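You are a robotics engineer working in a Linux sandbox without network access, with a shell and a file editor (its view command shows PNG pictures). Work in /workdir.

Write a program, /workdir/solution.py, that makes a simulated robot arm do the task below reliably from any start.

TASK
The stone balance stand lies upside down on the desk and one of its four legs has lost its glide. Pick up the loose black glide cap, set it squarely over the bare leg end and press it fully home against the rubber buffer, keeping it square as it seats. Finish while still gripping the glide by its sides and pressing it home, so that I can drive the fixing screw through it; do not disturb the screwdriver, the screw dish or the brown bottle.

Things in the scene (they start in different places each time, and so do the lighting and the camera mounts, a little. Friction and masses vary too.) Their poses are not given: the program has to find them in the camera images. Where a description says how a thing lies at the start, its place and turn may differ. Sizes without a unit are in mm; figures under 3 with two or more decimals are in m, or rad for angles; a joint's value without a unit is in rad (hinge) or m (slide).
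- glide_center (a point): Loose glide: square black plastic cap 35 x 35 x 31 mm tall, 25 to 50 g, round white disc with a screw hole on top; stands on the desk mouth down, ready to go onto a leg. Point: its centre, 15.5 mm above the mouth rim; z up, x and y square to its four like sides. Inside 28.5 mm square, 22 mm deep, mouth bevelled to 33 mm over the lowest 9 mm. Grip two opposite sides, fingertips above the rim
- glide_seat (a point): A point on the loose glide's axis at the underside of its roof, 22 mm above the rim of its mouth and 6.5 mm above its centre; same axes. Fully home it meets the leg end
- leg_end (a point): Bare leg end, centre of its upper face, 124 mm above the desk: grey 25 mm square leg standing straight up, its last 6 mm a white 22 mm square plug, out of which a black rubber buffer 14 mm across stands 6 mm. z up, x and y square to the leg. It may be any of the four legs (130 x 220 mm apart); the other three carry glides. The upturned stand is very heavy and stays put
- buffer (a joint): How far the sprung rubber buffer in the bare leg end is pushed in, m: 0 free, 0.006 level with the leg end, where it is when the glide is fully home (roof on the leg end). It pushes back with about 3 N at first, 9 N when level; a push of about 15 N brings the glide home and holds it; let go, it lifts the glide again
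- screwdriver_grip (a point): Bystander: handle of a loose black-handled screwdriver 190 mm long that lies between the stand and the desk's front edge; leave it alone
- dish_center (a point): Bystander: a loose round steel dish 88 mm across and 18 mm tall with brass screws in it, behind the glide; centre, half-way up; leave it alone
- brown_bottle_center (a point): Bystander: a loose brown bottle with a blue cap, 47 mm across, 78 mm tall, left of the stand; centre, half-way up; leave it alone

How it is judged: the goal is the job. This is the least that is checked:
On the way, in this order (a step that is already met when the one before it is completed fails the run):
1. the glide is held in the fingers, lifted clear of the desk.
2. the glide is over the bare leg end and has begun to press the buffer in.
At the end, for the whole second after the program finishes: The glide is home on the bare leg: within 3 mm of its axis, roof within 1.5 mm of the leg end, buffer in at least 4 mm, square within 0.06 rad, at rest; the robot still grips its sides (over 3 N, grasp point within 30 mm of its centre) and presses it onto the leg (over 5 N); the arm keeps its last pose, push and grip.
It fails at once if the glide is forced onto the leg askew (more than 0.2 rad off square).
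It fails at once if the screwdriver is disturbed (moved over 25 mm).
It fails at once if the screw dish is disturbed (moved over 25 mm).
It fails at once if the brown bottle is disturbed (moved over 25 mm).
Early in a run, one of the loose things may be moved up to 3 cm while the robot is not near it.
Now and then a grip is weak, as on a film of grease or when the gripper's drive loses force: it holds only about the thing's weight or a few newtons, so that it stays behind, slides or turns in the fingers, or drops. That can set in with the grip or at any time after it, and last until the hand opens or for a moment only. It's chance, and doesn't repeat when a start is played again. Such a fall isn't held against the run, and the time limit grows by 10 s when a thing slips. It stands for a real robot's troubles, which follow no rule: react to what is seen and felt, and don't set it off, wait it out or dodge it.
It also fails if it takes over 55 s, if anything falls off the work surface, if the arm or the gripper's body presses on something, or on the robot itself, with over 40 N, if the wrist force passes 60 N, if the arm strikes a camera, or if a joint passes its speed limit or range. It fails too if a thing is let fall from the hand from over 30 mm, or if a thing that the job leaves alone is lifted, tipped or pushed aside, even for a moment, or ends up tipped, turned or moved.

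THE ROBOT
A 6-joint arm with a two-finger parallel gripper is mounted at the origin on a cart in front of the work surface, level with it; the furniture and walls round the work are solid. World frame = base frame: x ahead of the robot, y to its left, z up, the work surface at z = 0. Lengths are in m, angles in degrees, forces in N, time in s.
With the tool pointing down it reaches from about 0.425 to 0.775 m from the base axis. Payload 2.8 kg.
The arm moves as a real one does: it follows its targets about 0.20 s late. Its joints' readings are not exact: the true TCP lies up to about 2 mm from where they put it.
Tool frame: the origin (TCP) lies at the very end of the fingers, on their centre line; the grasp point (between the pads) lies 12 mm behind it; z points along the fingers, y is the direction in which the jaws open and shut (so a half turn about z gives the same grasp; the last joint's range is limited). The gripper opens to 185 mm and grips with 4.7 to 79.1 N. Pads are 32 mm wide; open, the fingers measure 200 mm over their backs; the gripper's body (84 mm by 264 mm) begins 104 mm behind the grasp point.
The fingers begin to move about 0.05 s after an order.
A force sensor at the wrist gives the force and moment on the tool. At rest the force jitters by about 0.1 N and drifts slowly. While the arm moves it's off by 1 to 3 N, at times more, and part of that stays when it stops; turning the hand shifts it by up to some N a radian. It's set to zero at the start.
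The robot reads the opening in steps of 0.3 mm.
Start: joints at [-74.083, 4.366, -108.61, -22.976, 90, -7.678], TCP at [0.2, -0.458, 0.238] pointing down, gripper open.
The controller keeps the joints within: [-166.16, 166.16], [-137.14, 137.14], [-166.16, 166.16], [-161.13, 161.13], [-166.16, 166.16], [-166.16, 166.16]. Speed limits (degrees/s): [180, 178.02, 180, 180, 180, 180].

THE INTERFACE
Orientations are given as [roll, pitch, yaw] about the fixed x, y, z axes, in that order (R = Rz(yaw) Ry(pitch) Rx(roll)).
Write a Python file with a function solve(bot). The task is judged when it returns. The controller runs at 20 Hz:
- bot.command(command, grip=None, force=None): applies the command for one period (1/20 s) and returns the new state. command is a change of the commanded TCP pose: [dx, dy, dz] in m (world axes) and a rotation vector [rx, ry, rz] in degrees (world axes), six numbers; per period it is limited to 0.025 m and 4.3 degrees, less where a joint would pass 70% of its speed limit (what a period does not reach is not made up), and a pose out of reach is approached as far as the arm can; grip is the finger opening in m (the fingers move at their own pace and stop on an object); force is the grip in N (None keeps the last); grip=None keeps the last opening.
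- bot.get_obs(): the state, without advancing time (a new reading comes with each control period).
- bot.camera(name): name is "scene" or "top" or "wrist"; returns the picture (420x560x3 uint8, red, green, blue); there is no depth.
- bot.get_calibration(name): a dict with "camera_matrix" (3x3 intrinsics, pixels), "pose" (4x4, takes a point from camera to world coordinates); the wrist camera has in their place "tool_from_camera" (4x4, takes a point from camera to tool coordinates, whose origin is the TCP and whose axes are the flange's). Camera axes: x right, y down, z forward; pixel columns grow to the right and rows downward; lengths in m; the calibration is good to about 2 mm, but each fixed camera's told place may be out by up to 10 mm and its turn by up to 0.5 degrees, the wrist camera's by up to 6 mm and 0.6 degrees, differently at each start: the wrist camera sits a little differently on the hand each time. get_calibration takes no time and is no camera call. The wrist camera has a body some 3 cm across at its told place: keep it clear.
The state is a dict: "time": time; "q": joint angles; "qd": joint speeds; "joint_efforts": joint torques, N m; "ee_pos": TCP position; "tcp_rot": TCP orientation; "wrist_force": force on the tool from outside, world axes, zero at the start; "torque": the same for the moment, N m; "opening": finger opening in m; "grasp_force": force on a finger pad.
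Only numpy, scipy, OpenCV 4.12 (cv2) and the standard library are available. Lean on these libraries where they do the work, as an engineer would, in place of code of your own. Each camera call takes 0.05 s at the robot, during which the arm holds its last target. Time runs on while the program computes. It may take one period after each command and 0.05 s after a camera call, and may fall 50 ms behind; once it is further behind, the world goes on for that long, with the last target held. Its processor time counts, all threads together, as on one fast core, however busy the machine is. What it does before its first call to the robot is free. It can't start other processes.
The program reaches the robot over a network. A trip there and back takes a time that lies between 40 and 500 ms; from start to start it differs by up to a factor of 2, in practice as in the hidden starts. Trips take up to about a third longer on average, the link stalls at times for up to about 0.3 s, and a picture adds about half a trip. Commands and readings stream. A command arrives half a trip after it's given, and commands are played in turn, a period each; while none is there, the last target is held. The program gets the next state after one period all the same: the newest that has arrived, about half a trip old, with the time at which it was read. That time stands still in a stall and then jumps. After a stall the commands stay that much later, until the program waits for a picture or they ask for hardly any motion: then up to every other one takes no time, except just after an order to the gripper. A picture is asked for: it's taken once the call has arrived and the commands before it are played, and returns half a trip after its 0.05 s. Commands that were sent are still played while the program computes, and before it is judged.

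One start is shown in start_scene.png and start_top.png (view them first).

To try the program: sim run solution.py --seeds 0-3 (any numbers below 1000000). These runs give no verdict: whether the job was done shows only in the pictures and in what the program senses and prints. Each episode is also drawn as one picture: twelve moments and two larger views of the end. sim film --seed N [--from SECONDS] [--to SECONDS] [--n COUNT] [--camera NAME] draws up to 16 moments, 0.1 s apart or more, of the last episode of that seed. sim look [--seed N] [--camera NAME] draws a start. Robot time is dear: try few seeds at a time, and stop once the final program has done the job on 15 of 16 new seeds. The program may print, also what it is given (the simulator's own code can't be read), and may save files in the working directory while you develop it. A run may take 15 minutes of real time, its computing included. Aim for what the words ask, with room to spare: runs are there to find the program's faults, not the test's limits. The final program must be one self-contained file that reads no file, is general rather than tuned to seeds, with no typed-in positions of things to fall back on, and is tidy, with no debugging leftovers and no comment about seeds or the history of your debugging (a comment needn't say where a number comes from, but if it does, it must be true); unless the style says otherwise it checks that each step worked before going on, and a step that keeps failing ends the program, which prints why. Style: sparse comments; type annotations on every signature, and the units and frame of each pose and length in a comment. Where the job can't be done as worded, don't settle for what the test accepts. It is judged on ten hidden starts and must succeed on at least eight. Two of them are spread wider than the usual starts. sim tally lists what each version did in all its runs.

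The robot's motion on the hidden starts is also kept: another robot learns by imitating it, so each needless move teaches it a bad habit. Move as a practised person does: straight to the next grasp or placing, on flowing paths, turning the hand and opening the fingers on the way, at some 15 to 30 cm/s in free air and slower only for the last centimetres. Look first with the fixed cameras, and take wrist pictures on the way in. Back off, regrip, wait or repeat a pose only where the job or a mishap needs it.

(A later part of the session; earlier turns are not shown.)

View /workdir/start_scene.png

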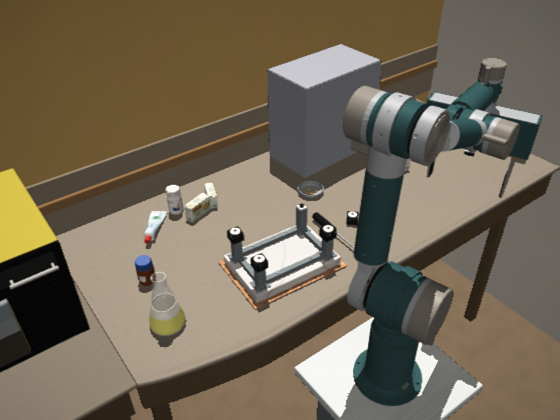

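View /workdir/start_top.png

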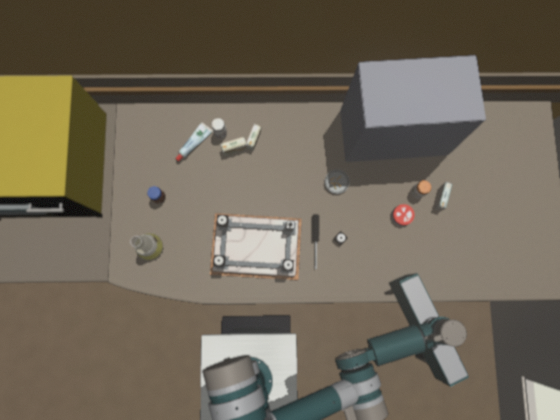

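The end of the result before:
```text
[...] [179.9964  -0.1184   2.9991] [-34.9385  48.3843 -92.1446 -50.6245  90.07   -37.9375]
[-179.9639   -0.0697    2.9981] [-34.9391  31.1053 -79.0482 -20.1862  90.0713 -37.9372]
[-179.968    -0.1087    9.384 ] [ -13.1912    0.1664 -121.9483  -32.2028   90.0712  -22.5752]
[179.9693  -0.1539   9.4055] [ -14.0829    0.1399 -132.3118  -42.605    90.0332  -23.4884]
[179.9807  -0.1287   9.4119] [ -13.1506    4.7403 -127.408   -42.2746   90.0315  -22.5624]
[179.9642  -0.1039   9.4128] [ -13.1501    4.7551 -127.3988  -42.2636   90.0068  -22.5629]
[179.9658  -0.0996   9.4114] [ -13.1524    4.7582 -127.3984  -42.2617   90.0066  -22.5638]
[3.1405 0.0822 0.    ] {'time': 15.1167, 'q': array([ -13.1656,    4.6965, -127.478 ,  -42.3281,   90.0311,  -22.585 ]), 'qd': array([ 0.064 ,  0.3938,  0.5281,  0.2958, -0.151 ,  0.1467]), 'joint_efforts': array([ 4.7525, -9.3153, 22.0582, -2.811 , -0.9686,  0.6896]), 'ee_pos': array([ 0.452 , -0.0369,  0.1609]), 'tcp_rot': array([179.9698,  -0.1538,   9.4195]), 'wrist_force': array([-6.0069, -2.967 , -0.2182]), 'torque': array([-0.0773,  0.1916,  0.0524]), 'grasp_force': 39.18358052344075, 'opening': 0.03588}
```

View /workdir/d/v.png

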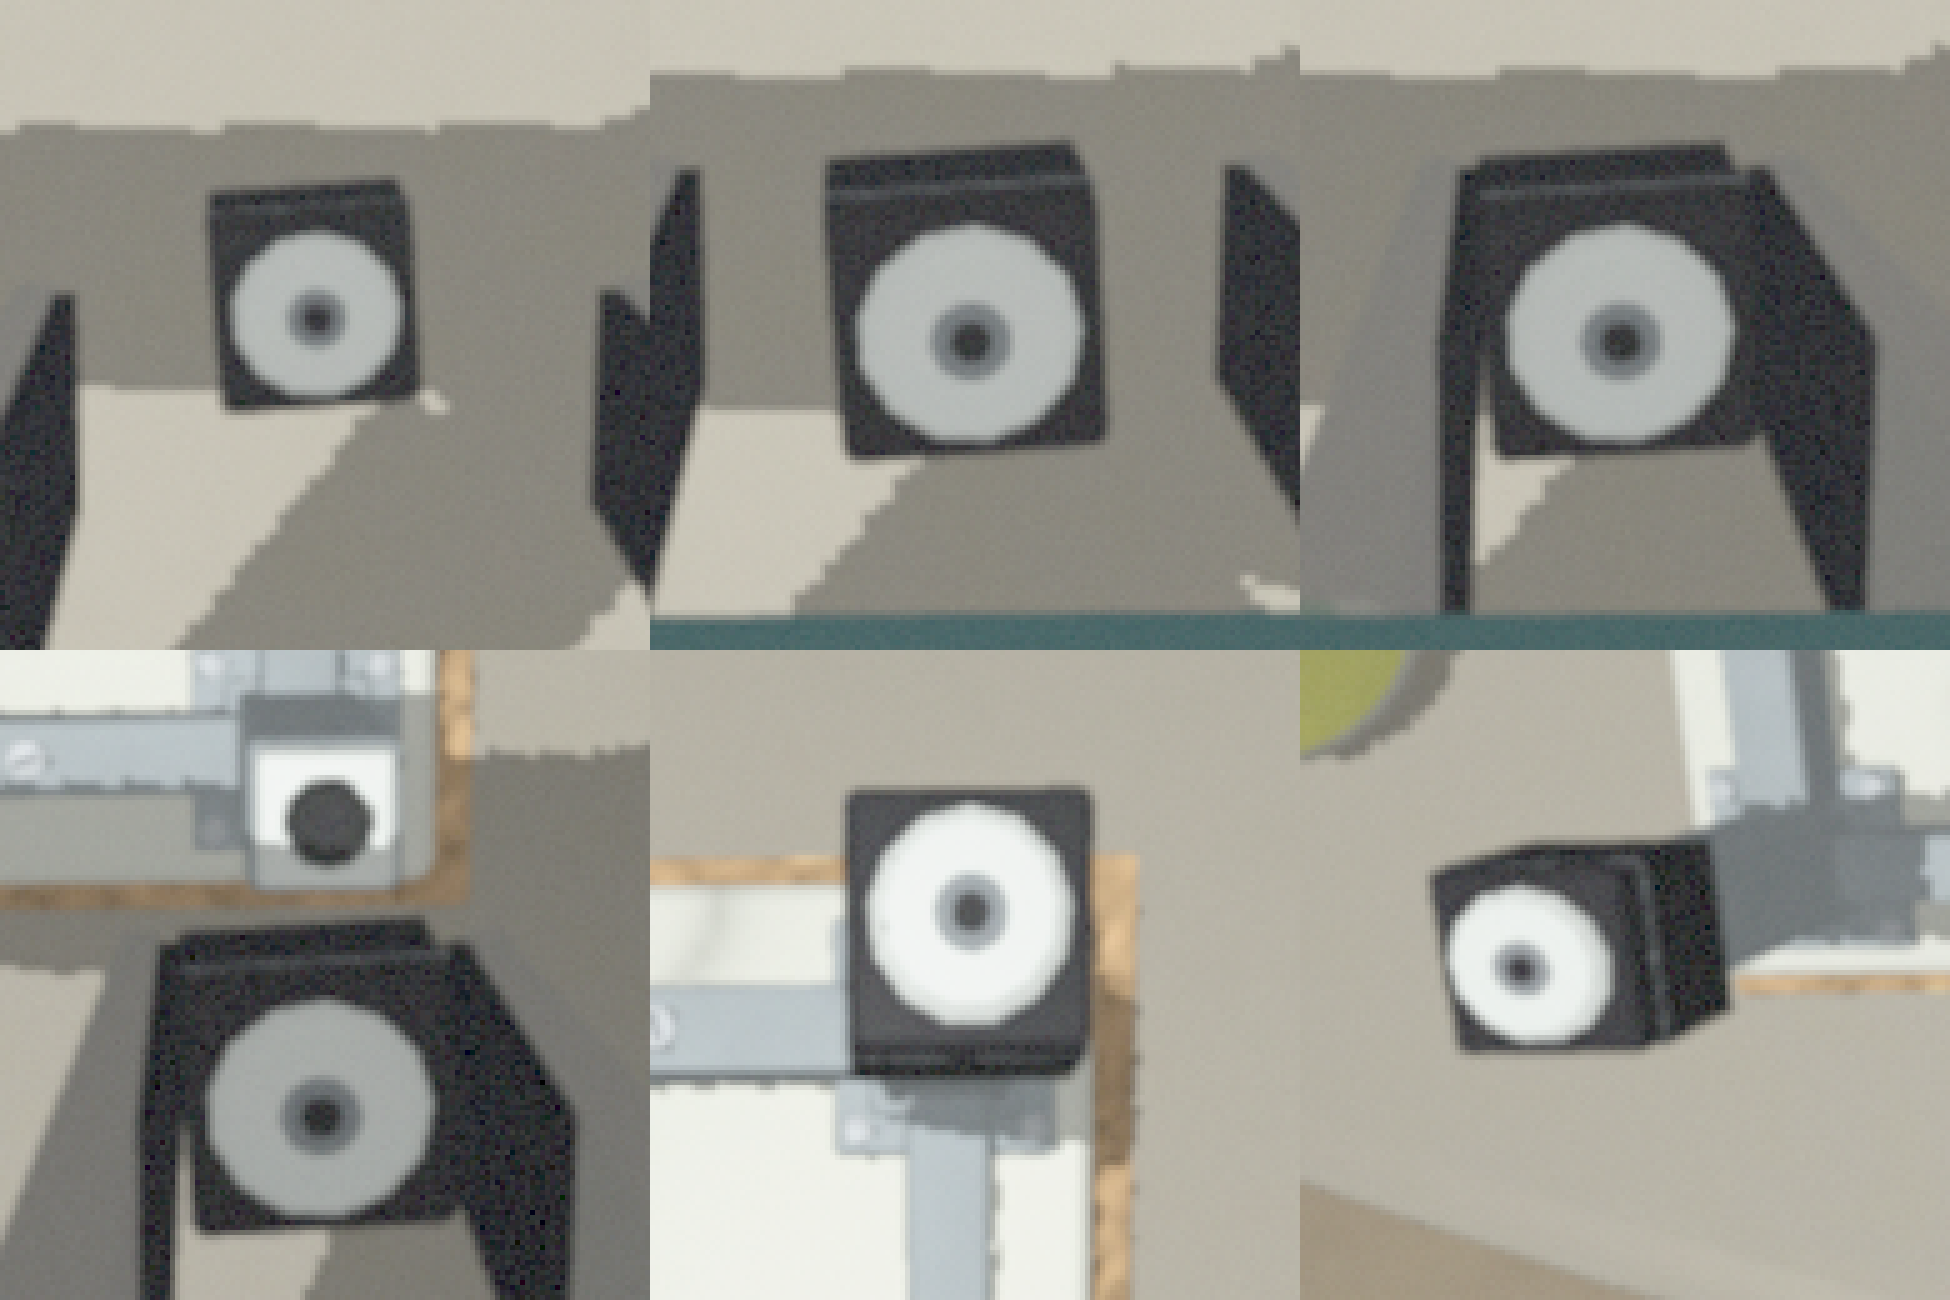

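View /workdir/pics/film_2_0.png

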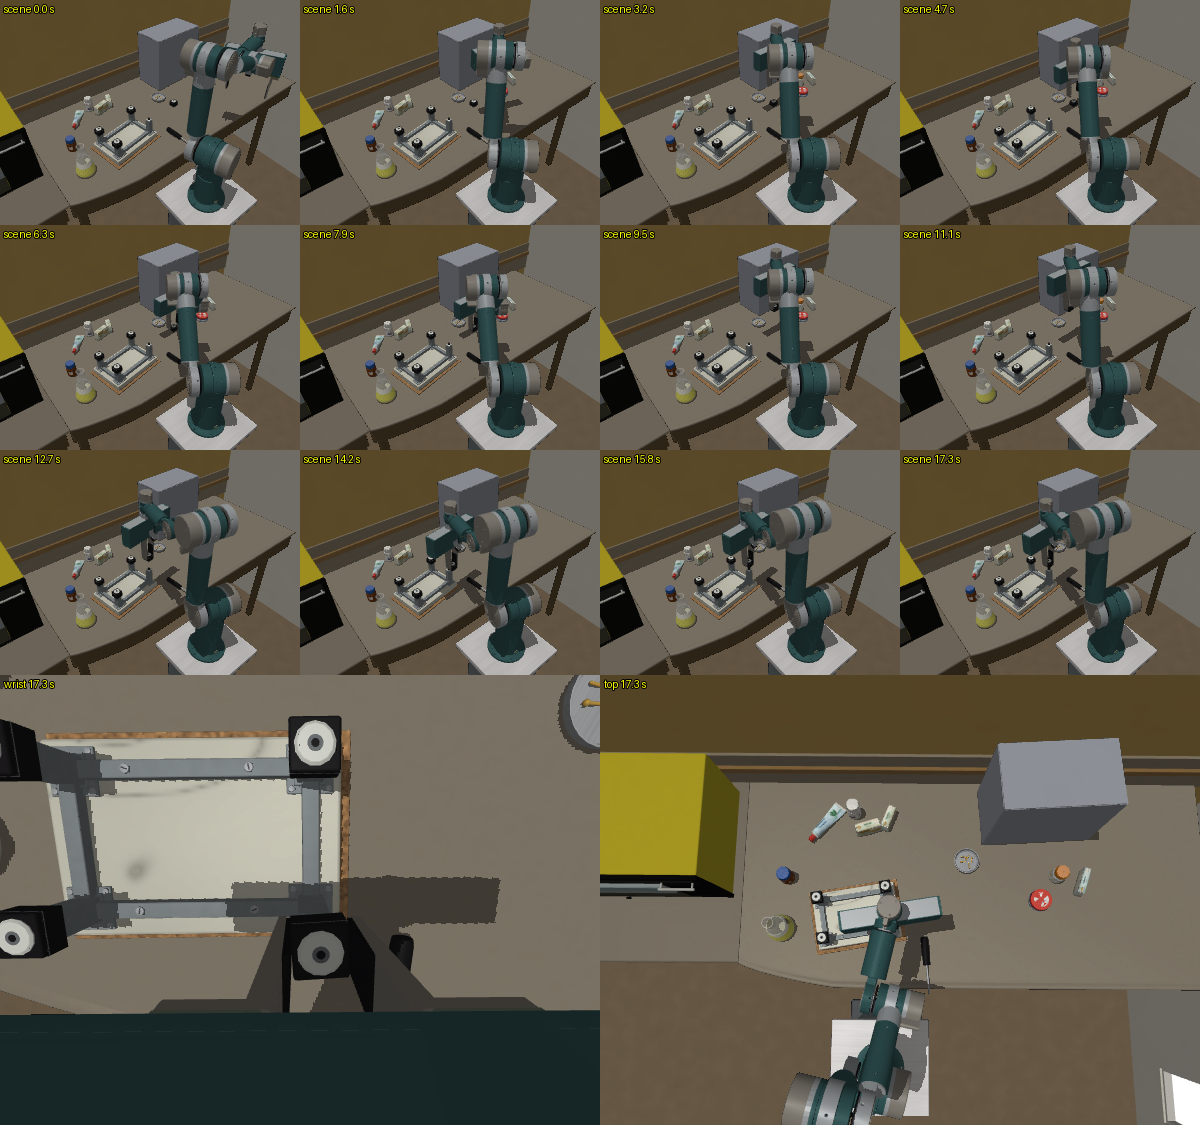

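```bash
cd /workdir; cat > vis.py <<'E'
from __future__ import annotations

from dataclasses import dataclass
from itertools import permutations, product
from typing import Any, Callable

import cv2
import numpy as np
from scipy.ndimage import gaussian_filter1d, map_coordinates
from scipy.spatial.transform import Rotation

Array = np.ndarray
Outline = tuple[Array, Array]  # points (m, object frame), image normals towards the brighter side

GLIDE_HALF = 0.0175
GLIDE_HEIGHT = 0.031
BODY_HEIGHT = 0.028
DISC_RADIUS = 0.014
HOLE_RADIUS = 0.005
PAD_HALF=0.016

def pose(position: Any, rotation: Rotation | None = None) -> Array:
    out = np.eye(4)
    out[:3, 3] = position
    if rotation is not None:
        out[:3, :3] = rotation.as_matrix()
    return out

def nudge(delta: Array) -> Array:
    return pose(delta[:3], Rotation.from_rotvec(delta[3:]))

def upright(position, yaw): return pose(position, Rotation.from_euler("z", yaw))
def tool_pose(state): return pose(state["ee_pos"], Rotation.from_euler("xyz", state["tcp_rot"], degrees=True))

@dataclass
class View:
    image: Array
    matrix: Array
    camera: Array

    def __post_init__(self) -> None:
        self.grey = cv2.cvtColor(self.image.astype(np.float32), cv2.COLOR_RGB2GRAY)
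        self.projection = self.matrix @ np.linalg.inv(self.camera)[:3]

    def project(self, points: Array, frame: Array = np.eye(4)) -> Array:
        m = self.projection @ frame
        p = points @ m[:, :3].T + m[:, 3]
        return p[..., :2] / p[..., 2:]

    def sample(self, pixels):
        return map_coordinates(self.grey, [pixels[...,1],pixels[...,0]], order=1, mode="nearest")

def cylinder_outline(view, frame, radius, low, high, sign, count=32):
    angle = np.arange(count) * 2 * np.pi / count
    out = np.c_[np.cos(angle), np.sin(angle), np.zeros(count)]
    eye = np.linalg.solve(frame, view.camera[:, 3])[:3]
    points = out * radius
    points[:, 2] = np.where(out @ eye > radius, low, high)
    normals = view.project(points + 1e-3 * out, frame) - view.project(points, frame)
    return points, sign * normals / np.linalg.norm(normals, axis=1, keepdims=True)

def line_outline(view, frame, a, b, dark, count=12):
    points = np.linspace(a, b, count + 4)[2:-2]
    pa, pb, pd = view.project(np.array([a, b, dark]), frame)
    normal = np.array([pb[1] - pa[1], pa[0] - pb[0]]) / np.linalg.norm(pb - pa)
    return points, np.tile(normal * np.sign(normal @ (pa - pd)), (count, 1))

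def box_outline(view, frame, h=BODY_HEIGHT, w=GLIDE_HALF):
    corners = np.array(list(product((-w, w), (-w, w), (0, h))))
    hull = corners[cv2.convexHull(view.project(corners, frame).astype(np.float32), returnPoints=False)[:, 0]]
    return [line_outline(view, frame, a, b, corners.mean(0)) for a, b in zip(hull, np.roll(hull, 1, 0)) if abs(a[2]-b[2])<1e-6]

def join(parts): return np.vstack([p for p,_ in parts]), np.vstack([n for _,n in parts])

def find_edges(view, pixels, normals, reach):
    steps = np.arange(-reach-1, reach + 1.01, 0.25)
    prof = view.sample(pixels[:, None] + steps[:, None] * normals[:, None])
    slope = gaussian_filter1d(prof, 2.5, axis=1, order=1, mode="nearest") * 4
    k = 4+np.argmax((slope/(prof+25))[:,4:-4], axis=1)
    rows=np.arange(len(k))
    for _ in range(3):
        k=np.clip(k+(slope[rows,k+1]>slope[rows,k]),1,len(steps)-2)
    a,b,c=slope[rows,k-1],slope[rows,k],slope[rows,k+1]
    return steps[k]+0.25*np.clip(0.5*(a-c)/np.minimum(a-2*b+c,-1e-6),-1,1), b
E
cat > t1.py <<'E'
from vis import *
import pickle
from scipy.optimize import least_squares
np.set_printoptions(precision=4,suppress=True,linewidth=200)
log,pics,cw,g,leg=pickle.load(open('d/p1.pkl','rb'))
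o0,D=pickle.load(open('d/p0_0.pkl','rb'))
K=cw['camera_matrix'];X=cw['tool_from_camera']
def fingers(view,op,ph=.016,tip=0,dy=0):
    parts=[]
    for s in(-1,1):
        y=s*(op/2+dy); dark=np.array([0,y,-.012])
        parts+= [line_outline(view,np.eye(4),np.array([ph,y,tip]),np.array([-ph,y,tip]),dark),line_outline(view,np.eye(4),np.array([-ph,y,tip]),np.array([-ph,y,-.025]),dark)]
    return join(parts)
def outl(x):
    cam=X@nudge(x[:6]); R=[]
    G=upright([x[6],x[7],0],x[8])
    for i in range(4):
        v=View(pics[i][1],K,tool_pose(pics[i][3])@cam)
        R.append((v,G,join(box_outline(v,G,x[9],x[14])+[cylinder_outline(v,G,x[10],x[9],.031,-1),cylinder_outline(v,G,x[11],.031,.031,1,16)])))
    for im,o in((D['wrist'][0],o0),(pics[0][1],pics[0][3])):
        v=View(im,K,cam);R.append((v,np.eye(4),fingers(v,o['opening'],x[12],x[13])))
    return R
x0=np.r_[np.zeros(6),.5815,-.3238,.1,.028,.014,.005,.016,0,.0175];x=x0.copy()
sig=np.r_[[.003]*3,[.005]*3,1,1,1,.01,.01,.01,.001,.001,.001]
for reach in(5,4,3,2,2):
    T=[]
    for v,F,(P,N) in outl(x):
        px=v.project(P,F);d,s=find_edges(v,px,N,reach);T.append((px+d[:,None]*N,N,s>3))
    def res(x): return np.concatenate([(((v.project(P,F)-t)*n).sum(1)*w)/.3 for (v,F,(P,N)),(t,n,w) in zip(outl(x),T)]+[(x-x0)/sig])
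    r=least_squares(res,x,loss='soft_l1',x_scale=sig*0+.001,max_nfev=10);x=r.x;print(x*1000,np.median(abs(r.fun))*.3)
ims=[]
for (v,F,(P,N)),(t,n,w) in zip(outl(x),T):
    im=cv2.resize((255*(v.image[170:330,130:530,::-1]/255)**.5).astype('uint8'),None,fx=2.4,fy=2.4)
    px=v.project(P,F);print(((t-px)*n).sum(1).round(1))
    for p in px: cv2.circle(im,tuple(((p-[130,170]+.5)*2.4).astype(int)),1,(0,0,255),-1)
    ims.append(im)
cv2.imwrite('d/v.png',np.vstack([np.hstack(ims[i:i+2]) for i in(0,2,4)]))
E
python3 t1.py
```

View /workdir/d/v.png

```text
[  -1.7584   -0.9784    0.9222    0.7715    0.4064    0.963   581.4003 -323.086   100.0781   26.8185   14.1029    6.9282   16.6626   -1.4626   17.5013] 0.5245560337355193
[  -2.6906   -0.3453    0.2535   10.628     5.3248    6.2466  579.1403 -324.0951  103.4459   15.6473   13.6081    4.2926   15.4617   -1.8541   18.2654] 0.23834303198226847
[  -2.4862   -1.2559    1.5792    7.8364    4.4976    6.4925  577.9662 -323.9413  104.4439   23.5809   13.6448    4.2251   15.4087   -0.5454   17.3907] 0.1768289608073873
[  -2.4216   -1.9202    0.7968    1.1956    4.289     6.7627  576.9403 -323.9869  107.5726   27.9947   13.7406    4.221    15.8791   -1.5918   17.0241] 0.20515176041513006
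[  -2.655    -1.7148   -1.8863   -2.0204    5.182     6.0559  575.6943 -324.1863  121.9268   28.5624   13.9825    3.6976   16.1916   -4.4929   17.1972] 0.18863360394921727
[ 0.1  0.   0.2  0.1  0.2  0.2  0.2  0.1  0.1  0.1  0.3  0.3 -0.2 -0.4 -0.4 -0.3 -0.1 -0.   0.  -0.1 -0.3 -0.5 -0.4 -0.2  0.1  0.3  0.3 -0.   0.1  0.3  0.4  0.2  0.2  0.1  0.   0.1  0.  -0.1  0.
 -0.2 -0.2 -0.1  0.  -0.1 -0.  -0.  -0.3 -0.3 -0.2  0.1 -0.2 -0.  -0.1  0.  -0.1 -0.1  0.  -0.2 -0.1 -0.  -0.1  0.1  0.   0.2  0.4  0.4  0.1 -0.2  0.1  0.  -0.1 -0.1 -0.2 -0.2 -0.3 -0.3  0.  -0.3
 -0.2 -0.2 -0.6  0.6 -0.3 -0.1 -0.5  0.3 -0.2 -0.2  0.9 -0.1 -0.1 -0.4  0.9 -0.2  0.2 -0.3]
[ 0.1  0.1 -0.   0.2 -0.  -0.1 -0.  -0.   0.1  0.1  0.3  0.  -0.1 -0.3 -0.3 -0.2 -0.1  0.  -0.  -0.2 -0.3 -0.3 -0.3  0.   0.2  0.4  0.3  0.2  0.2  0.2  0.4  0.4  0.3  0.3  0.3  0.5 -0.4 -0.4 -0.5
 -0.4 -0.4 -0.5 -0.4 -0.6 -0.7 -0.5 -0.4 -0.4  0.3  0.3 -0.1  0.3  0.1  0.  -0.  -0.3 -0.1 -0.4 -0.1 -0.1 -0.2  0.1 -0.3  0.2  0.3 -0.   0.  -0.1  0.  -0.1 -0.  -0.  -0.1 -0.2 -0.2  0.2  0.2 -0.
  0.2  0.3 -0.4  0.9 -0.4 -0.4 -1.3 -1.3 -0.7 -0.9 -0.  -0.4 -0.7 -1.2  1.4  1.3  1.1  0.9]
[ 0.4  0.2  0.   0.1  0.2  0.3  0.2  0.2  0.1 -0.   0.1  0.3 -0.3 -0.3 -0.4 -0.2 -0.1 -0.1  0.  -0.1 -0.1 -0.2 -0.3 -0.3  0.4  0.3  0.1  0.2  0.3  0.3  0.1  0.2  0.2  0.4  0.1  0.1 -0.5 -0.3 -0.5
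 -0.5 -0.5 -0.4 -0.5 -0.4 -0.6 -0.6 -0.4 -0.5  0.3  0.5  0.2  0.5  0.2 -0.   0.2 -0.2  0.  -0.4 -0.   0.  -0.2  0.  -0.3  0.   0.2 -0.1  0.1 -0.3 -0.  -0.1 -0.2  0.  -0.2 -0.1 -0.5  0.   0.1 -0.1
  0.3  0.2  1.1  1.3  1.3  1.3  1.7 -1.3 -1.  -0.7 -0.8 -0.6 -0.8 -1.3 -1.3  1.7  1.4  1.1]
[ 0.3  0.3  0.2  0.2  0.2  0.2  0.2  0.2  0.2  0.3  0.4  0.4 -0.2 -0.2 -0.4 -0.2 -0.1 -0.   0.2  0.  -0.2 -0.1  0.  -0.1  0.4  0.3  0.3  0.4  0.5  0.1  0.3  0.5  0.3  0.2  0.7  0.1 -0.5 -0.7 -0.6
 -0.6 -0.6 -0.6 -0.5 -0.7 -0.8 -0.5 -0.4 -0.4  0.4  0.6  0.   0.6  0.5  0.2  0.2 -0.2  0.1 -0.5  0.2  0.1 -0.1  0.1 -0.3  0.1  0.2 -0.1  0.1 -0.2  0.1 -0.2 -0.3  0.  -0.5 -0.2 -0.5 -0.1  0.3  0.
  0.6  0.4  1.3  1.1  1.3  1.6  2.   2.3 -1.  -0.8 -0.4 -0.5 -0.9 -1.2  2.4  2.   1.7  1.5]
[-0.1  0.   0.   0.1 -0.1  0.  -0.   0.1 -0.1 -0.1 -0.  -0.  -0.1  0.1  0.1  0.   0.   0.  -0.1 -0.  -0.2  0.1  0.1 -0.   0.3  0.1 -0.3  0.1  0.2 -0.1 -0.2  0.3 -0.  -0.3  0.4  0.   0.2  0.2 -0.
 -0.6  0.   0.1 -0.2  0.2 -0.4  0.1  0.2 -0.1]
[-0.2 -0.1 -0.  -0.1 -0.  -0.  -0.  -0.3  0.1  0.  -0.  -0.1  0.1 -0.  -0.   0.   0.1 -0.  -0.   0.   0.  -0.   0.1  0.  -0.1 -0.2  0.   0.1 -0.   0.1 -0.   0.1 -0.1 -0.1  0.  -0.3  0.1 -0.  -0.
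 -0.2 -0.  -0.1  0.1  0.  -0.1 -0.1 -0.  -0.1]
```

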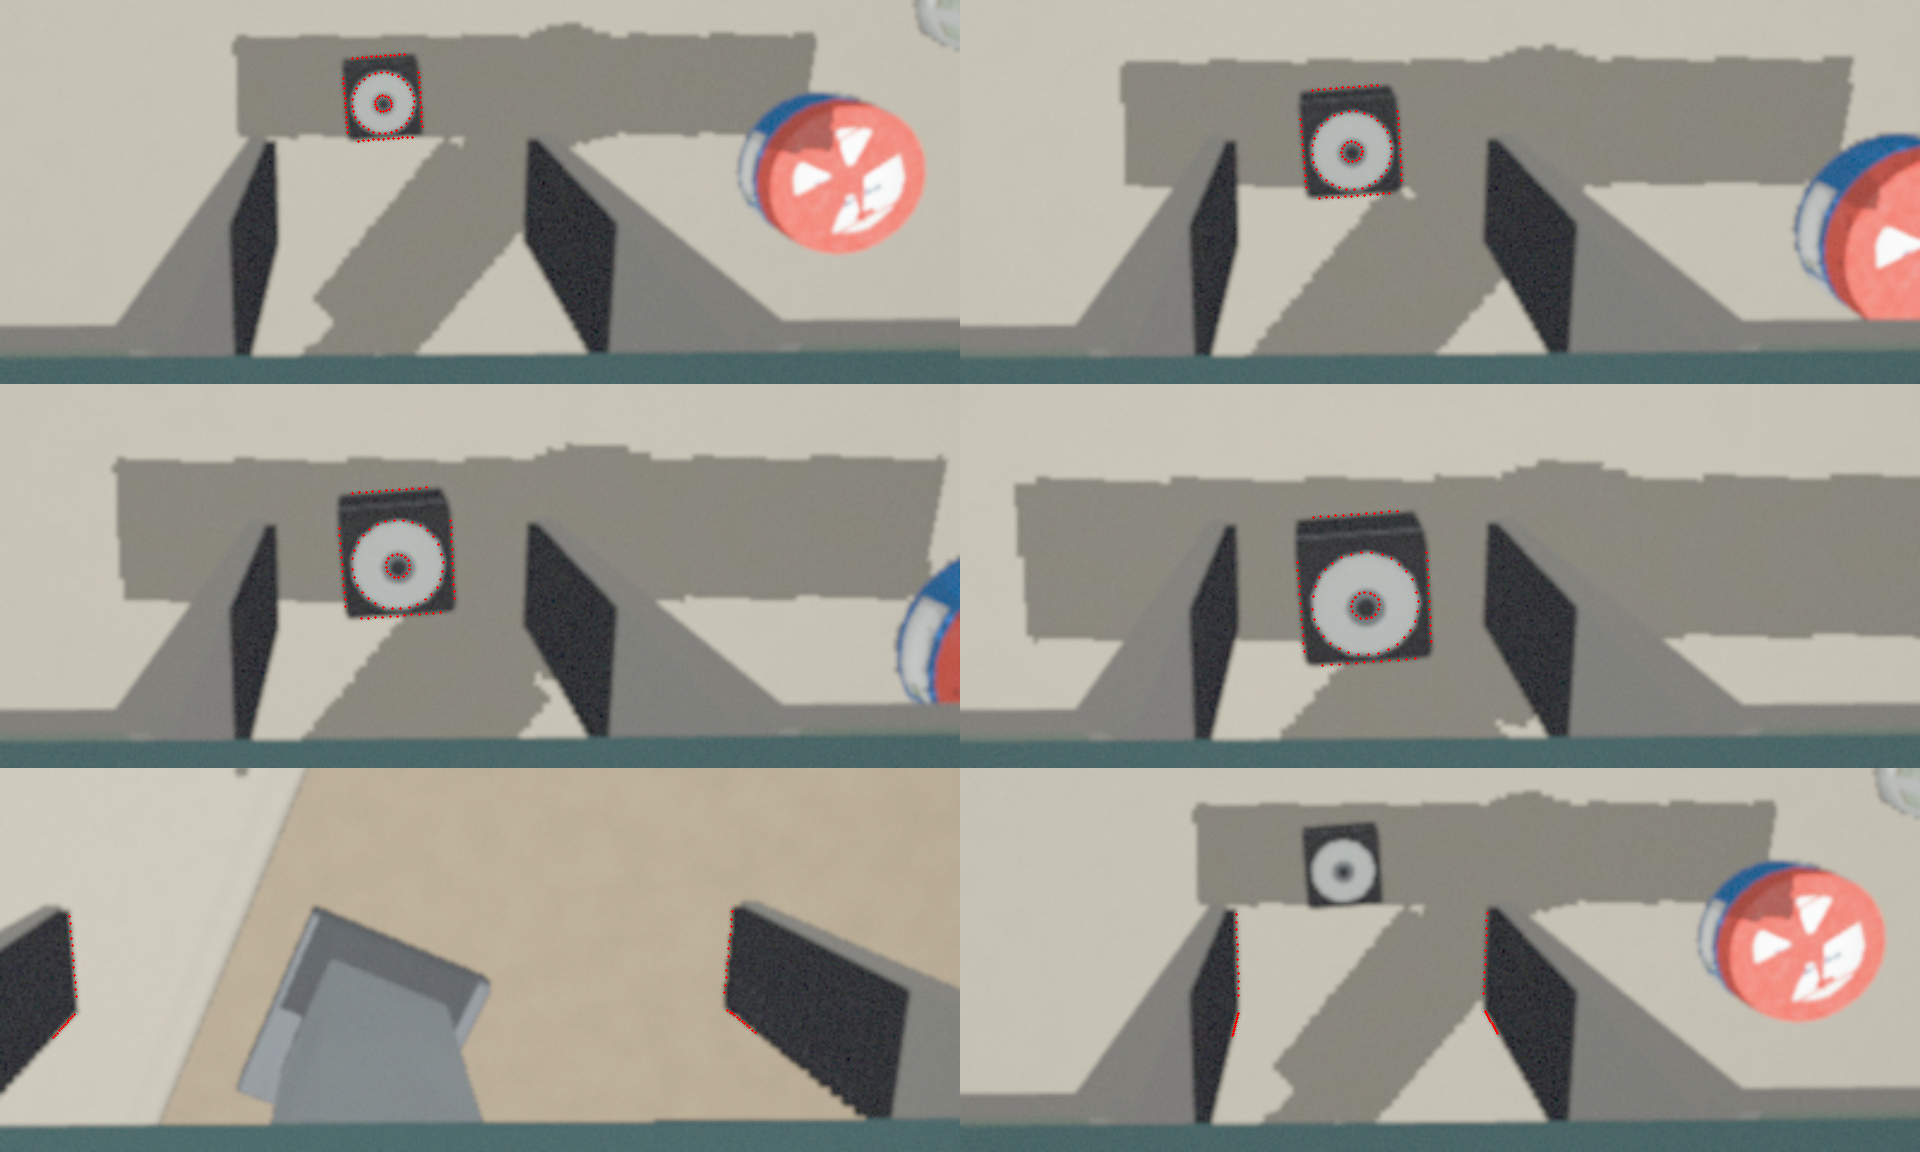

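```bash
cd /workdir; python3 - <<'E'
s=open('t1.py').read()
s=s.replace("np.array([-ph,y,-.025]),dark)]","np.array([-ph,y,-.055]),dark),line_outline(view,np.eye(4),np.array([ph,y,tip]),np.array([ph,y,-.055]),dark)]")
s=s.replace(",cylinder_outline(v,G,x[11],.031,.031,1,16)","")
s=s.replace("box_outline(v,G,x[9],x[14])","sorted(box_outline(v,G,x[9],x[14]),key=lambda e:np.arctan2(e[0][:,1].mean()+.3*e[0][:,0].mean(),e[0][:,0].mean()-.3*e[0][:,1].mean()))")
s=s.replace("*n).sum(1)*w)/.3","*n).sum(1)+x[11]*1000)*w/.3").replace("(((v.project(P,F)-t)","(((v.project(P,F)-t)")
s=s.replace(".014,.005,.016",".014,0,.016").replace(".01,.01,.01,.001,.001,.001]",".01,.01,.01,.001,.0001,.00001]").replace("max_nfev=10","max_nfev=40")
open('t1.py','w').write(s)
E
python3 t1.py
```

```text
[  -2.4207    6.7959    2.3322   47.81      4.0278    0.8741  585.227  -323.4079  131.4624   16.9727   13.6031    0.5877   15.645     0.0117   17.5019] 0.5464438518973138
[  -1.8363    4.6321    3.1757   38.5184    2.0676    6.2365  581.9786 -323.9653  137.8976    5.7524   14.2715    1.0139   15.1316    0.0273   17.5054] 0.5333472237834285
Traceback (most recent call last):
  File "/workdir/t1.py", line 30, in <module>
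    r=least_squares(res,x,loss='soft_l1',x_scale=sig*0+.001,max_nfev=40);x=r.x;print(x*1000,np.median(abs(r.fun))*.3)
  File "/workdir/t1.py", line 29, in res
    def res(x): return np.concatenate([(((v.project(P,F)-t)*n).sum(1)+x[11]*1000)*w/.3 for (v,F,(P,N)),(t,n,w) in zip(outl(x),T)]+[(x-x0)/sig])
                                          ~~~~~~~~~~~~~~^~
ValueError: operands could not be broadcast together with shapes (104,2) (80,2)
```

```bash
cd /workdir; sed -i 's/;x=x0.copy()/;x=x0.copy();x[:9]=[-.0025,-.001,.001,0,.004,.006,.577,-.3239,.105]/; s/for reach in(5,4,3,2,2)/for reach in(3,2,2,2)/' t1.py; sed -i 's/\.01,\.01,\.01,\.001,\.0001/.001,.01,.01,.001,.0001/' t1.py;  python3 t1.py
```

View /workdir/d/v.png

```text
[  -2.808    -2.5349    1.5428   -0.8589    5.4875    4.87    576.7142 -323.9602  122.7019   26.1868   13.311    -0.3389   16.0781   -0.1616   17.4916] 0.14986362108652818
[  -2.8249   -2.5362    1.5405   -0.719     5.5435    4.7461  576.7682 -323.9625  123.3057   26.2139   13.3226   -0.3387   16.0763   -0.1714   17.4922] 0.16505869648809016
[  -2.8242   -2.5368    1.5408   -0.725     5.5461    4.7504  576.7655 -323.9645  123.3154   26.2058   13.3237   -0.337    16.0748   -0.1753   17.4922] 0.15988223368025767
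[  -2.8195   -2.5372    1.5421   -0.7171    5.5321    4.7981  576.768  -323.9644  123.2613   26.2075   13.3232   -0.3375   16.079    -0.1737   17.4922] 0.1628436316499861
[-0.3 -0.4 -0.5 -0.4 -0.2 -0.1 -0.1 -0.2 -0.4 -0.6 -0.5 -0.3 -0.2 -0.3 -0.1 -0.3 -0.  -0.  -0.1 -0.2 -0.2 -0.1 -0.  -0.2 -0.2 -0.3 -0.2 -0.4 -0.4 -0.3 -0.2 -0.3 -0.2 -0.3 -0.5 -0.5 -0.2 -0.1 -0.1
 -0.4 -0.3 -0.1 -0.  -0.1 -0.2 -0.3 -0.4 -0.3 -0.5 -0.3 -0.5 -0.4 -0.4 -0.4 -0.5 -0.6 -0.4 -0.7 -0.5 -0.3 -0.4 -0.2 -0.2  0.   0.1  0.2 -0.1 -0.5 -0.2 -0.3 -0.5 -0.5 -0.7 -0.7 -0.8 -0.8 -0.5 -0.7
 -0.5 -0.6]
[-0.3 -0.4 -0.4 -0.4 -0.2 -0.1 -0.1 -0.4 -0.4 -0.5 -0.3 -0.3 -0.3 -0.3 -0.5 -0.2 -0.4 -0.4 -0.5 -0.4 -0.3 -0.2 -0.2 -0.4 -0.7 -0.5 -0.7 -0.6 -0.6 -0.7 -0.6 -0.7 -0.8 -0.7 -0.5 -0.6 -0.3 -0.1 -0.2
 -0.3 -0.3 -0.3 -0.1 -0.1 -0.2 -0.3 -0.1 -0.1 -0.1 -0.1 -0.5 -0.1 -0.4 -0.5 -0.6 -1.  -0.7 -0.8 -0.5 -0.5 -0.5 -0.1 -0.4  0.2  0.2 -0.1 -0.  -0.2 -0.1 -0.3 -0.4 -0.4 -0.6 -0.8 -0.9 -0.4 -0.4 -0.5
 -0.2 -0.1]
[-0.5 -0.5 -0.6 -0.4 -0.3 -0.2 -0.1 -0.3 -0.3 -0.3 -0.4 -0.5 -0.1 -0.3 -0.4 -0.4 -0.3 -0.2 -0.3 -0.3 -0.4 -0.5 -0.3 -0.3 -0.7 -0.4 -0.7 -0.6 -0.7 -0.6 -0.7 -0.6 -0.7 -0.7 -0.4 -0.7 -0.2 -0.2 -0.4
 -0.4 -0.2 -0.3 -0.5 -0.3 -0.3 -0.3 -0.4 -0.4 -0.1  0.  -0.3  0.  -0.4 -0.6 -0.4 -0.8 -0.7 -0.9 -0.3 -0.3 -0.2 -0.1 -0.2  0.1  0.3  0.   0.2 -0.2 -0.1 -0.2 -0.5 -0.4 -0.7 -0.8 -1.2 -0.5 -0.5 -0.5
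 -0.1 -0.3]
[-0.5 -0.5 -0.7 -0.5 -0.4 -0.3 -0.1 -0.4 -0.5 -0.4 -0.3 -0.5 -0.3 -0.3 -0.5 -0.4 -0.3 -0.5 -0.4 -0.4 -0.4 -0.3 -0.3 -0.2 -0.6 -0.7 -0.7 -0.7 -0.7 -0.7 -0.6 -0.8 -0.9 -0.6 -0.6 -0.6 -0.2 -0.3 -0.4
 -0.3 -0.2 -0.6 -0.3 -0.2 -0.5 -0.5 -0.1 -0.5 -0.   0.1 -0.5  0.  -0.1 -0.5 -0.5 -1.  -0.8 -0.8 -0.2 -0.2  0.   0.2 -0.1  0.4  0.5  0.3  0.5  0.1  0.3 -0.1 -0.5 -0.3 -1.  -0.9 -1.3 -0.7 -0.5 -0.5
 -0.  -0.3]
[-0.5 -0.5 -0.5 -0.4 -0.5 -0.5 -0.5 -0.4 -0.6 -0.5 -0.5 -0.5 -0.2 -0.1 -0.3 -0.1 -0.2 -0.3 -0.6 -0.5 -0.5 -0.5 -0.1 -0.  -1.4 -0.2 -0.3 -0.4 -0.3 -0.5 -0.5 -0.3 -0.3 -0.3 -0.4 -0.3 -0.1 -0.3 -0.7
 -0.4 -0.3 -0.6 -0.7 -0.2 -0.5 -0.7 -0.1 -0.4 -0.9 -0.3 -0.3 -0.3 -0.5 -0.4 -0.9 -0.5 -0.5 -0.8 -0.4 -0.1 -1.2 -1.  -1.  -1.  -1.1 -1.  -1.1 -1.1 -1.  -1.2 -1.1 -1.1]
[-0.4 -0.3 -0.2 -0.3 -0.2 -0.2 -0.2 -0.2 -0.  -0.1 -0.2 -0.3 -0.1 -0.3 -0.1 -0.1 -0.1 -0.2 -0.3 -0.1 -0.1 -0.3 -0.1 -0.   0.6  1.   2.2  2.3  2.3  2.2  2.4  2.4  2.2  2.4  2.4  2.4 -0.2 -0.4 -0.1
 -0.1 -0.2 -0.1 -0.2 -0.1 -0.3 -0.3 -0.2 -0.5 -0.3 -0.3 -0.2 -0.3 -0.4 -0.1 -0.4 -0.3 -0.4 -0.5 -0.3 -0.5 -0.4  0.5  1.   1.   1.2  1.1  1.2  1.1  1.2  1.2  1.2  1.3]
```

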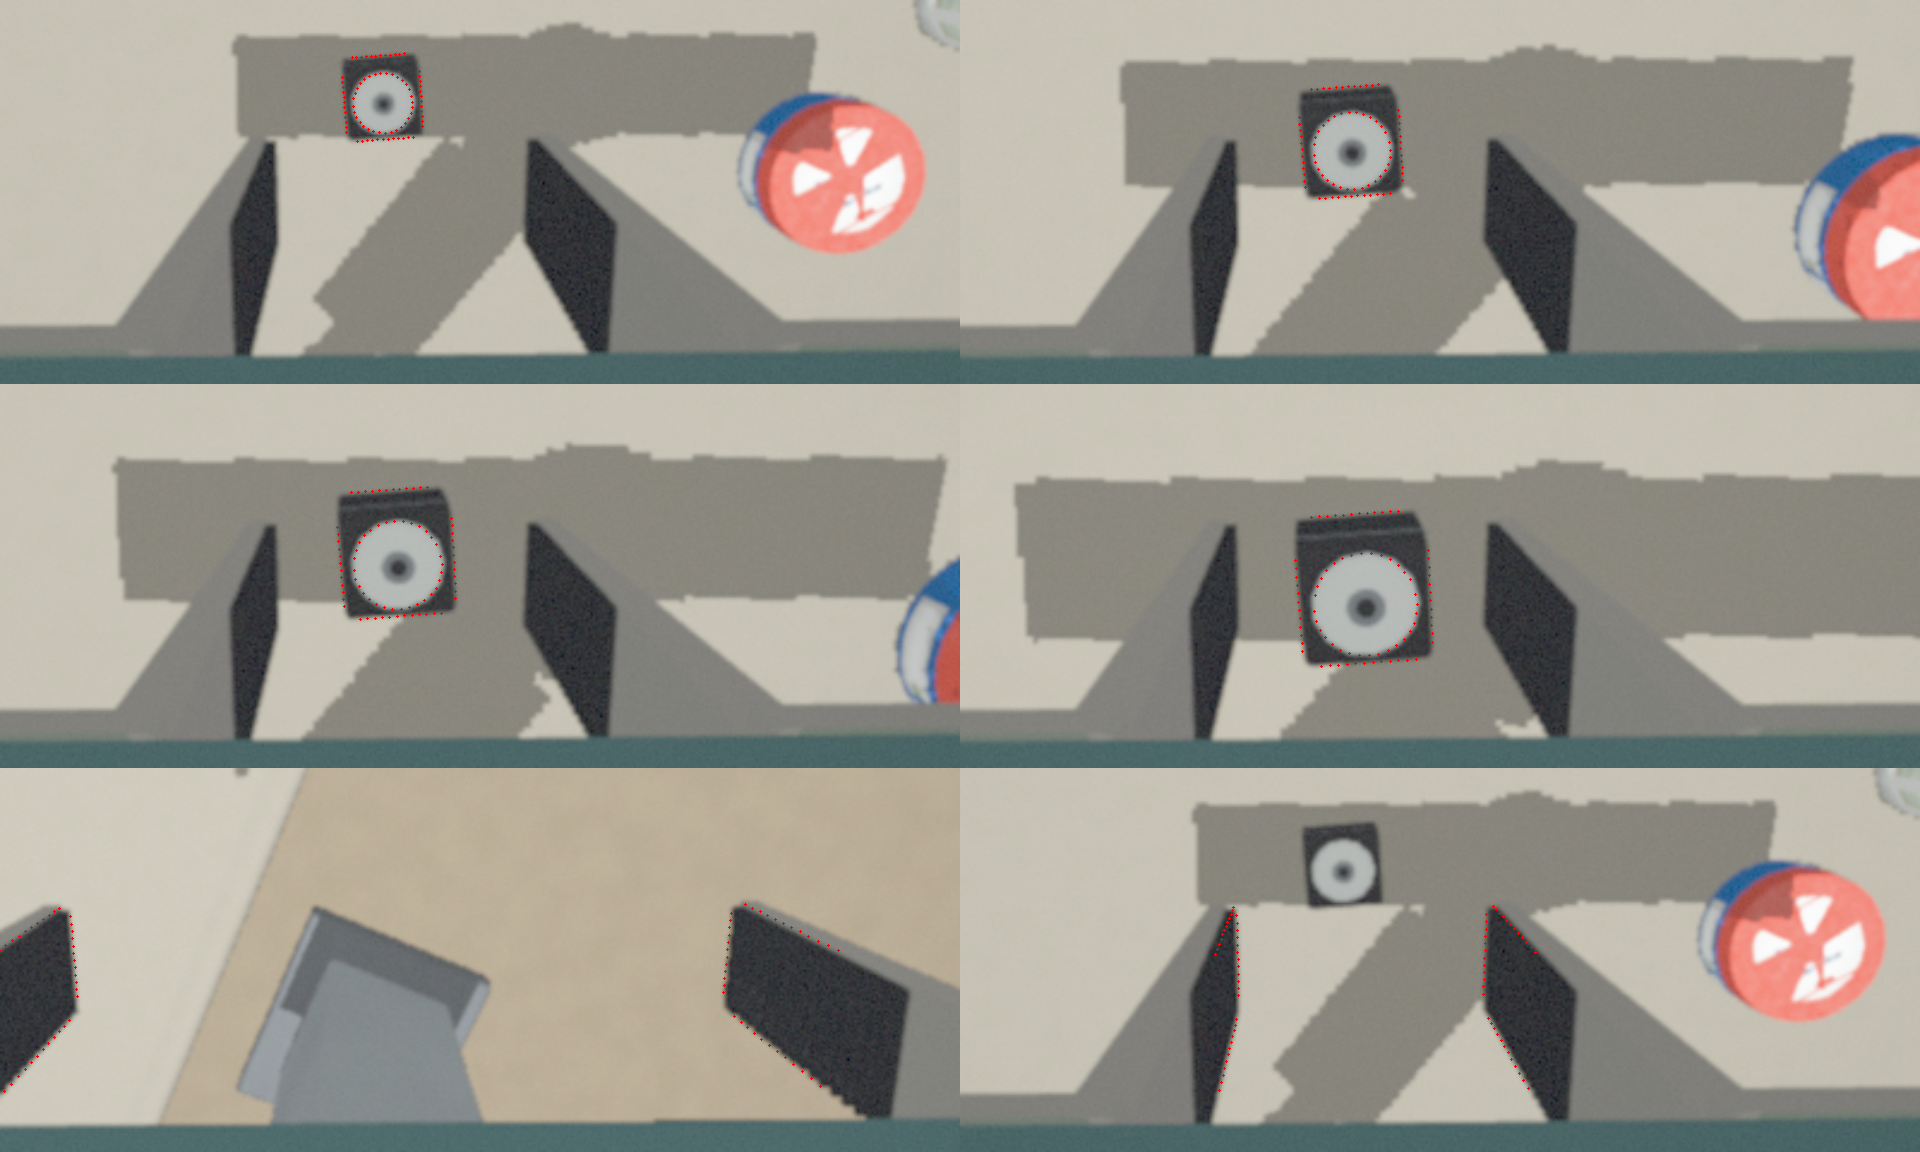

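```bash
cd /workdir; cat > t2.py <<'E'
from vis import *
import pickle
from scipy.optimize import least_squares
np.set_printoptions(precision=3,suppress=True,linewidth=200)
log,pics,cw,g,leg=pickle.load(open('d/p1.pkl','rb'))
o0,D=pickle.load(open('d/p0_0.pkl','rb'))
K=cw['camera_matrix'];X=cw['tool_from_camera']
def fingers(view,op):
    parts=[];ph=.016
    for s in(-1,1):
        y=s*(op/2); dark=np.array([0,y,-.012])
        parts+= [line_outline(view,np.eye(4),np.array([ph,y,0]),np.array([-ph,y,0]),dark),line_outline(view,np.eye(4),np.array([-ph,y,0]),np.array([-ph,y,-.06]),dark)]
    return join(parts)
names='cx cy cz rx ry rz gx gy gyaw hb wt rd zl zh bias ax ay ayaw bx by cx cy'.split()
def mk(x):
    cam=X@nudge(x[:6]); R=[]
    G=upright([x[6],x[7],0],x[8])
    for i in range(4): R.append((i,tool_pose(pics[i][3])@cam,G,1))
    R.append((8,tool_pose(pics[8][3])@cam,upright([x[15],x[16],.102],x[17]),2))
    R.append((6,tool_pose(pics[6][3])@cam,upright([x[15],x[16],.102],x[17]),2))
    R.append((6,tool_pose(pics[6][3])@cam,upright([x[18],x[19],.102],x[17]),2))
    R.append((6,tool_pose(pics[6][3])@cam,upright([x[20],x[21],.102],x[17]),2))
    R+=[(-1,cam,np.eye(4),0),(0,cam,np.eye(4),0)]
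    return R
IM={i:pics[i][1] for i in range(9)};IM[-1]=D['wrist'][0]
def shape(P,nb,x):
    P=P.copy();B=P[:nb];C=P[nb:]
    top=B[:,2]>.01;B[top,:2]*=x[10]/.0175;B[top,2]=x[9]
    C[:,:2]*=x[11]/.014;C[:,2]=np.where(C[:,2]>.03,x[13],x[12]);return P
def bp(i,u,v,z,x):
    c=tool_pose(pics[i][3])@X@nudge(x[:6]);d=c[:3,:3]@np.linalg.solve(K,[u,v,1]);return (c[:3,3]+d*(z-c[2,3])/d[2])[:2]
x=np.r_[-.0028,-.0025,.0015,0,.0055,.0048,.5768,-.324,.123,.027,.0172,.0135,.027,.029,-.0003,0,0,.164,0,0,0,0]
x[15:17]=bp(8,294,62,.133,x);x[18:20]=bp(6,44,233.5,.133,x);x[20:22]=bp(6,18,78,.133,x)
x0=x.copy();x0[:6]=0;sig=np.r_[[.003]*3,[.005]*3,1,1,1,[.003]*6,[1]*7]
for reach in(3,2,2,2):
    T=[]
    for i,c,F,k in mk(x):
        v=View(IM[i],K,c)
        if k: 
            b=box_outline(v,F);P,N=join(b+[cylinder_outline(v,F,.014,.028,.031,-1)]);nb=12*len(b);Q=shape(P,nb,x)
        else: P,N=fingers(v,o0['opening'] if i<0 else pics[0][3]['opening']);Q=P;nb=0
        px=v.project(Q,F);d,s=find_edges(v,px,N,reach);T.append((P,nb,px+d[:,None]*N,N,s>3))
    def parts(x):
        R=[]
        for (i,c,F,k),(P,nb,t,n,w) in zip(mk(x),T):
            m=K@np.linalg.inv(c)[:3]@F;Q=shape(P,nb,x) if k else P;p=Q@m[:,:3].T+m[:,3]
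            R.append((((p[:,:2]/p[:,2:]-t)*n).sum(1)+x[14]*1000)*w)
        return R
    r=least_squares(lambda x:np.r_[np.concatenate(parts(x))/.3,(x-x0)/sig],x,loss='cauchy',x_scale=.001);x=r.x;print(dict(zip(names,(x*1000).round(2).tolist())),np.median(abs(r.fun))*.3)
for p in parts(x):print(p.round(1))
print(np.hypot(*(x[15:17]-x[20:22])),np.hypot(*(x[18:20]-x[20:22])),np.arctan2(*(x[20:22]-x[18:20])[::-1]))
E
python3 t2.py
```

```text
{'cx': 536.76, 'cy': 201.29, 'cz': 1.9, 'rx': -1.17, 'ry': 6.06, 'rz': 5.61, 'gx': 576.73, 'gy': -324.01, 'gyaw': 122.69, 'hb': 25.89, 'wt': 17.44, 'rd': 13.84, 'zl': 28.15, 'zh': 28.47, 'bias': -0.25, 'ax': 574.31, 'ay': -15.21, 'ayaw': 172.71, 'bx': 408.9, 'by': 179.17} 0.131664143813304
{'cx': 536.69, 'cy': 201.32, 'cz': 1.92, 'rx': -1.01, 'ry': 6.03, 'rz': 5.43, 'gx': 576.67, 'gy': -324.0, 'gyaw': 123.3, 'hb': 25.86, 'wt': 17.43, 'rd': 13.86, 'zl': 28.11, 'zh': 28.44, 'bias': -0.24, 'ax': 574.26, 'ay': -15.21, 'ayaw': 173.12, 'bx': 408.82, 'by': 179.16} 0.1348463231278163
{'cx': 536.69, 'cy': 201.32, 'cz': 1.92, 'rx': -1.03, 'ry': 6.04, 'rz': 5.43, 'gx': 576.68, 'gy': -324.0, 'gyaw': 123.29, 'hb': 25.86, 'wt': 17.43, 'rd': 13.86, 'zl': 28.11, 'zh': 28.45, 'bias': -0.24, 'ax': 574.27, 'ay': -15.21, 'ayaw': 173.14, 'bx': 408.83, 'by': 179.16} 0.13255067123918823
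{'cx': 536.69, 'cy': 201.32, 'cz': 1.92, 'rx': -1.03, 'ry': 6.04, 'rz': 5.45, 'gx': 576.68, 'gy': -324.0, 'gyaw': 123.28, 'hb': 25.86, 'wt': 17.43, 'rd': 13.86, 'zl': 28.11, 'zh': 28.45, 'bias': -0.24, 'ax': 574.26, 'ay': -15.21, 'ayaw': 173.13, 'bx': 408.83, 'by': 179.16} 0.1329193599609583
[-0.2 -0.1 -0.3 -0.1 -0.3 -0.3 -0.3 -0.2 -0.2 -0.2 -0.4 -0.2  0.   0.2  0.3  0.1 -0.1 -0.2 -0.2 -0.1  0.1  0.3  0.2  0.   0.  -0.2 -0.2  0.2  0.  -0.1 -0.2 -0.1 -0.   0.1  0.1  0.1 -0.1 -0.  -0.1
  0.1  0.1  0.  -0.1  0.  -0.1  0.   0.2  0.2  0.1 -0.   0.1 -0.1 -0.2 -0.2 -0.  -0.2 -0.3 -0.  -0.1 -0.1 -0.  -0.2 -0.1 -0.3 -0.4 -0.4 -0.1  0.2 -0.1 -0.  -0.   0.1  0.1 -0.   0.2  0.2 -0.1  0.3
  0.1  0.2]
[-0.  -0.1  0.1 -0.1  0.1  0.1  0.1  0.  -0.  -0.2 -0.1  0.   0.   0.2  0.2  0.1 -0.  -0.1 -0.1  0.1  0.1  0.2  0.1 -0.   0.  -0.2 -0.1  0.   0.  -0.  -0.2 -0.2 -0.1 -0.  -0.2 -0.2  0.3  0.2  0.4
  0.3  0.3  0.4  0.3  0.3  0.4  0.3  0.2  0.2 -0.2 -0.1  0.2 -0.2  0.2 -0.1  0.   0.1 -0.2  0.2 -0.  -0.   0.2 -0.1  0.2 -0.2 -0.3  0.  -0.   0.1 -0.1  0.1 -0.1 -0.1  0.1 -0.1  0.  -0.2 -0.2  0.1
 -0.1 -0.2]
[-0.2 -0.   0.1  0.1 -0.  -0.1 -0.1  0.   0.1  0.2  0.1 -0.   0.3  0.2  0.4  0.2  0.1 -0.  -0.2  0.1  0.   0.1  0.2  0.2 -0.1 -0.1  0.1  0.  -0.1 -0.   0.1  0.   0.  -0.1  0.   0.1  0.3  0.1  0.3
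  0.2  0.3  0.2  0.3  0.2  0.4  0.3  0.   0.3  0.1 -0.1  0.1 -0.2  0.2  0.  -0.2  0.1 -0.2  0.2 -0.1 -0.1  0.1 -0.1  0.2 -0.1 -0.2  0.1 -0.1  0.3 -0.1  0.1  0.1 -0.1  0.1 -0.2  0.2  0.  -0.1  0.4
 -0.   0.1]
[ 0.1  0.1  0.2  0.1 -0.   0.2  0.1  0.1  0.1  0.  -0.  -0.1  0.3  0.2  0.5  0.2  0.2  0.1 -0.2  0.2  0.2  0.2  0.   0.2 -0.1  0.  -0.  -0.1 -0.1  0.2 -0.  -0.2  0.1  0.1 -0.3  0.3  0.2  0.3  0.3
  0.2  0.2  0.2  0.1  0.4  0.4  0.2  0.2  0.2  0.1  0.   0.4  0.1  0.2  0.1 -0.1  0.3 -0.2  0.4 -0.3 -0.2  0.  -0.2  0.2 -0.1 -0.2 -0.  -0.1  0.2 -0.2  0.1  0.  -0.2  0.1 -0.1  0.   0.2 -0.1  0.5
 -0.1  0.1]
[ 0.   0.2  0.2  0.2  0.2  0.2  0.2  0.1  0.1  0.1  0.1  0.  -0.2 -0.  -0.2 -1.  -1.7 -0.8 -0.4 -0.1 -0.1 -0.1 -0.4 -0.4 -0.1  0.1  0.  -0.1  0.   0.  -0.   0.   0.  -0.2  0.   0.1  0.3  0.1 -0.1
  0.1  0.1  0.1  0.1  0.2 -0.  -0.2  0.1  0.2  0.5 -0.1  0.2  0.1 -0.1  0.3 -0.1  0.  -0.2 -0.2  0.1 -0.3 -0.1 -0.3 -0.4  0.2 -0.2  0.2 -0.2 -0.1  0.3 -0.1  0.5  0.2  0.1  0.3  0.1  0.3 -0.1  0.2
  0.2  0. ]
[ 0.1  0.  -0.  -0.2 -0.1 -0.2 -0.  -0.  -0.1 -0.1 -0.1 -0.2  0.1  0.1  0.2  0.1  0.2  0.5  0.5  0.5  0.1 -0.  -0.  -0.  -0.1 -2.1 -1.  -0.1 -0.3 -0.8 -0.5 -0.4 -0.2  0.   0.2  0.1 -0.3 -0.4 -0.1
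  0.  -0.  -0.2 -0.4 -0.3 -0.3 -0.3 -0.3 -0.3  0.3 -0.1  0.1  0.3  0.1  0.6  0.   0.2  0.   0.2  0.2 -0.1  0.2 -0.1 -0.1  0.1 -0.2  0.1 -0.2  0.   0.1 -0.3 -0.  -0.1 -0.4 -0.1 -0.2  0.  -0.4 -0.
  0.  -0.2]
[-0.1 -0.2 -0.7 -0.2 -0.3 -0.1 -0.1 -0.1 -0.5 -0.2 -0.3 -0.   0.2  0.2  0.  -0.3 -0.3 -0.3 -0.3 -0.2  0.2  0.2  0.2  0.1 -0.2 -0.1 -0.2 -0.2 -0.6 -1.1 -1.1 -1.  -0.7 -0.3 -0.1 -0.2 -0.7 -0.4 -0.1
  0.  -0.1 -0.   0.2  0.3  0.3  0.1  0.1  0.   0.3  0.   0.2  0.  -0.1  0.2 -0.1 -0.2 -0.2 -0.2  0.1  0.1  0.1  0.1  0.1  0.  -0.4 -0.1 -0.   0.3  0.1 -0.1  0.2 -0.2  0.   0.3 -0.1  0.2 -0.   0.
 -0.1 -0. ]
[-0.1 -0.4 -0.3 -0.3 -0.  -0.2 -0.1 -0.2 -0.3 -0.8  0.   0.   0.  -0.1 -0.1 -0.1 -0.2 -0.2  0.   0.1  0.2  0.1  0.1  0.1  0.   0.   0.7  0.  -0.5 -0.9 -0.8 -0.7 -0.4 -0.2 -0.2 -0.2  0.   0.   0.
  0.1  0.2  0.1 -0.   0.  -0.   0.  -0.   0.2  0.4 -0.2  0.3  0.3 -0.1  0.3  0.  -0.1 -0.2 -0.1  0.1 -0.1  0.1  0.   0.   0.  -0.2  0.1 -0.1 -0.1  0.  -0.2  0.1  0.  -0.1  0.  -0.1  0.2 -0.2  0.1
  0.3 -0.2]
[ 0.2  0.1  0.  -0.   0.1  0.1  0.  -0.   0.2  0.1  0.   0.1 -0.1  0.   0.1  0.1  0.1  0.1  0.1  0.1  0.3 -0.   0.  -0.1 -0.2  0.   0.4  0.1 -0.   0.2  0.3 -0.2  0.1  0.4 -0.3  0.1  0.6  0.1  0.4
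  0.1  0.1  0.1 -0.2 -0.1  0.2  0.  -0.1 -0.4]
[ 0.1  0.  -0.1 -0.  -0.2  0.   0.   0.  -0.2 -0.1 -0.1 -0.  -0.2  0.  -0.2 -0.2  0.  -0.2 -0.  -0.2  0.  -0.1 -0.1 -0.2 -0.1  0.1 -0.2 -0.2 -0.1 -0.2 -0.1 -0.2  0.   0.  -0.1  0.2  0.  -0.2  0.
 -0.1  0.   0.3 -0.1  0.   0.  -0.2  0.3 -0.2]
0.21976413001894243 0.12976718278308763 0.17161505103564925
```

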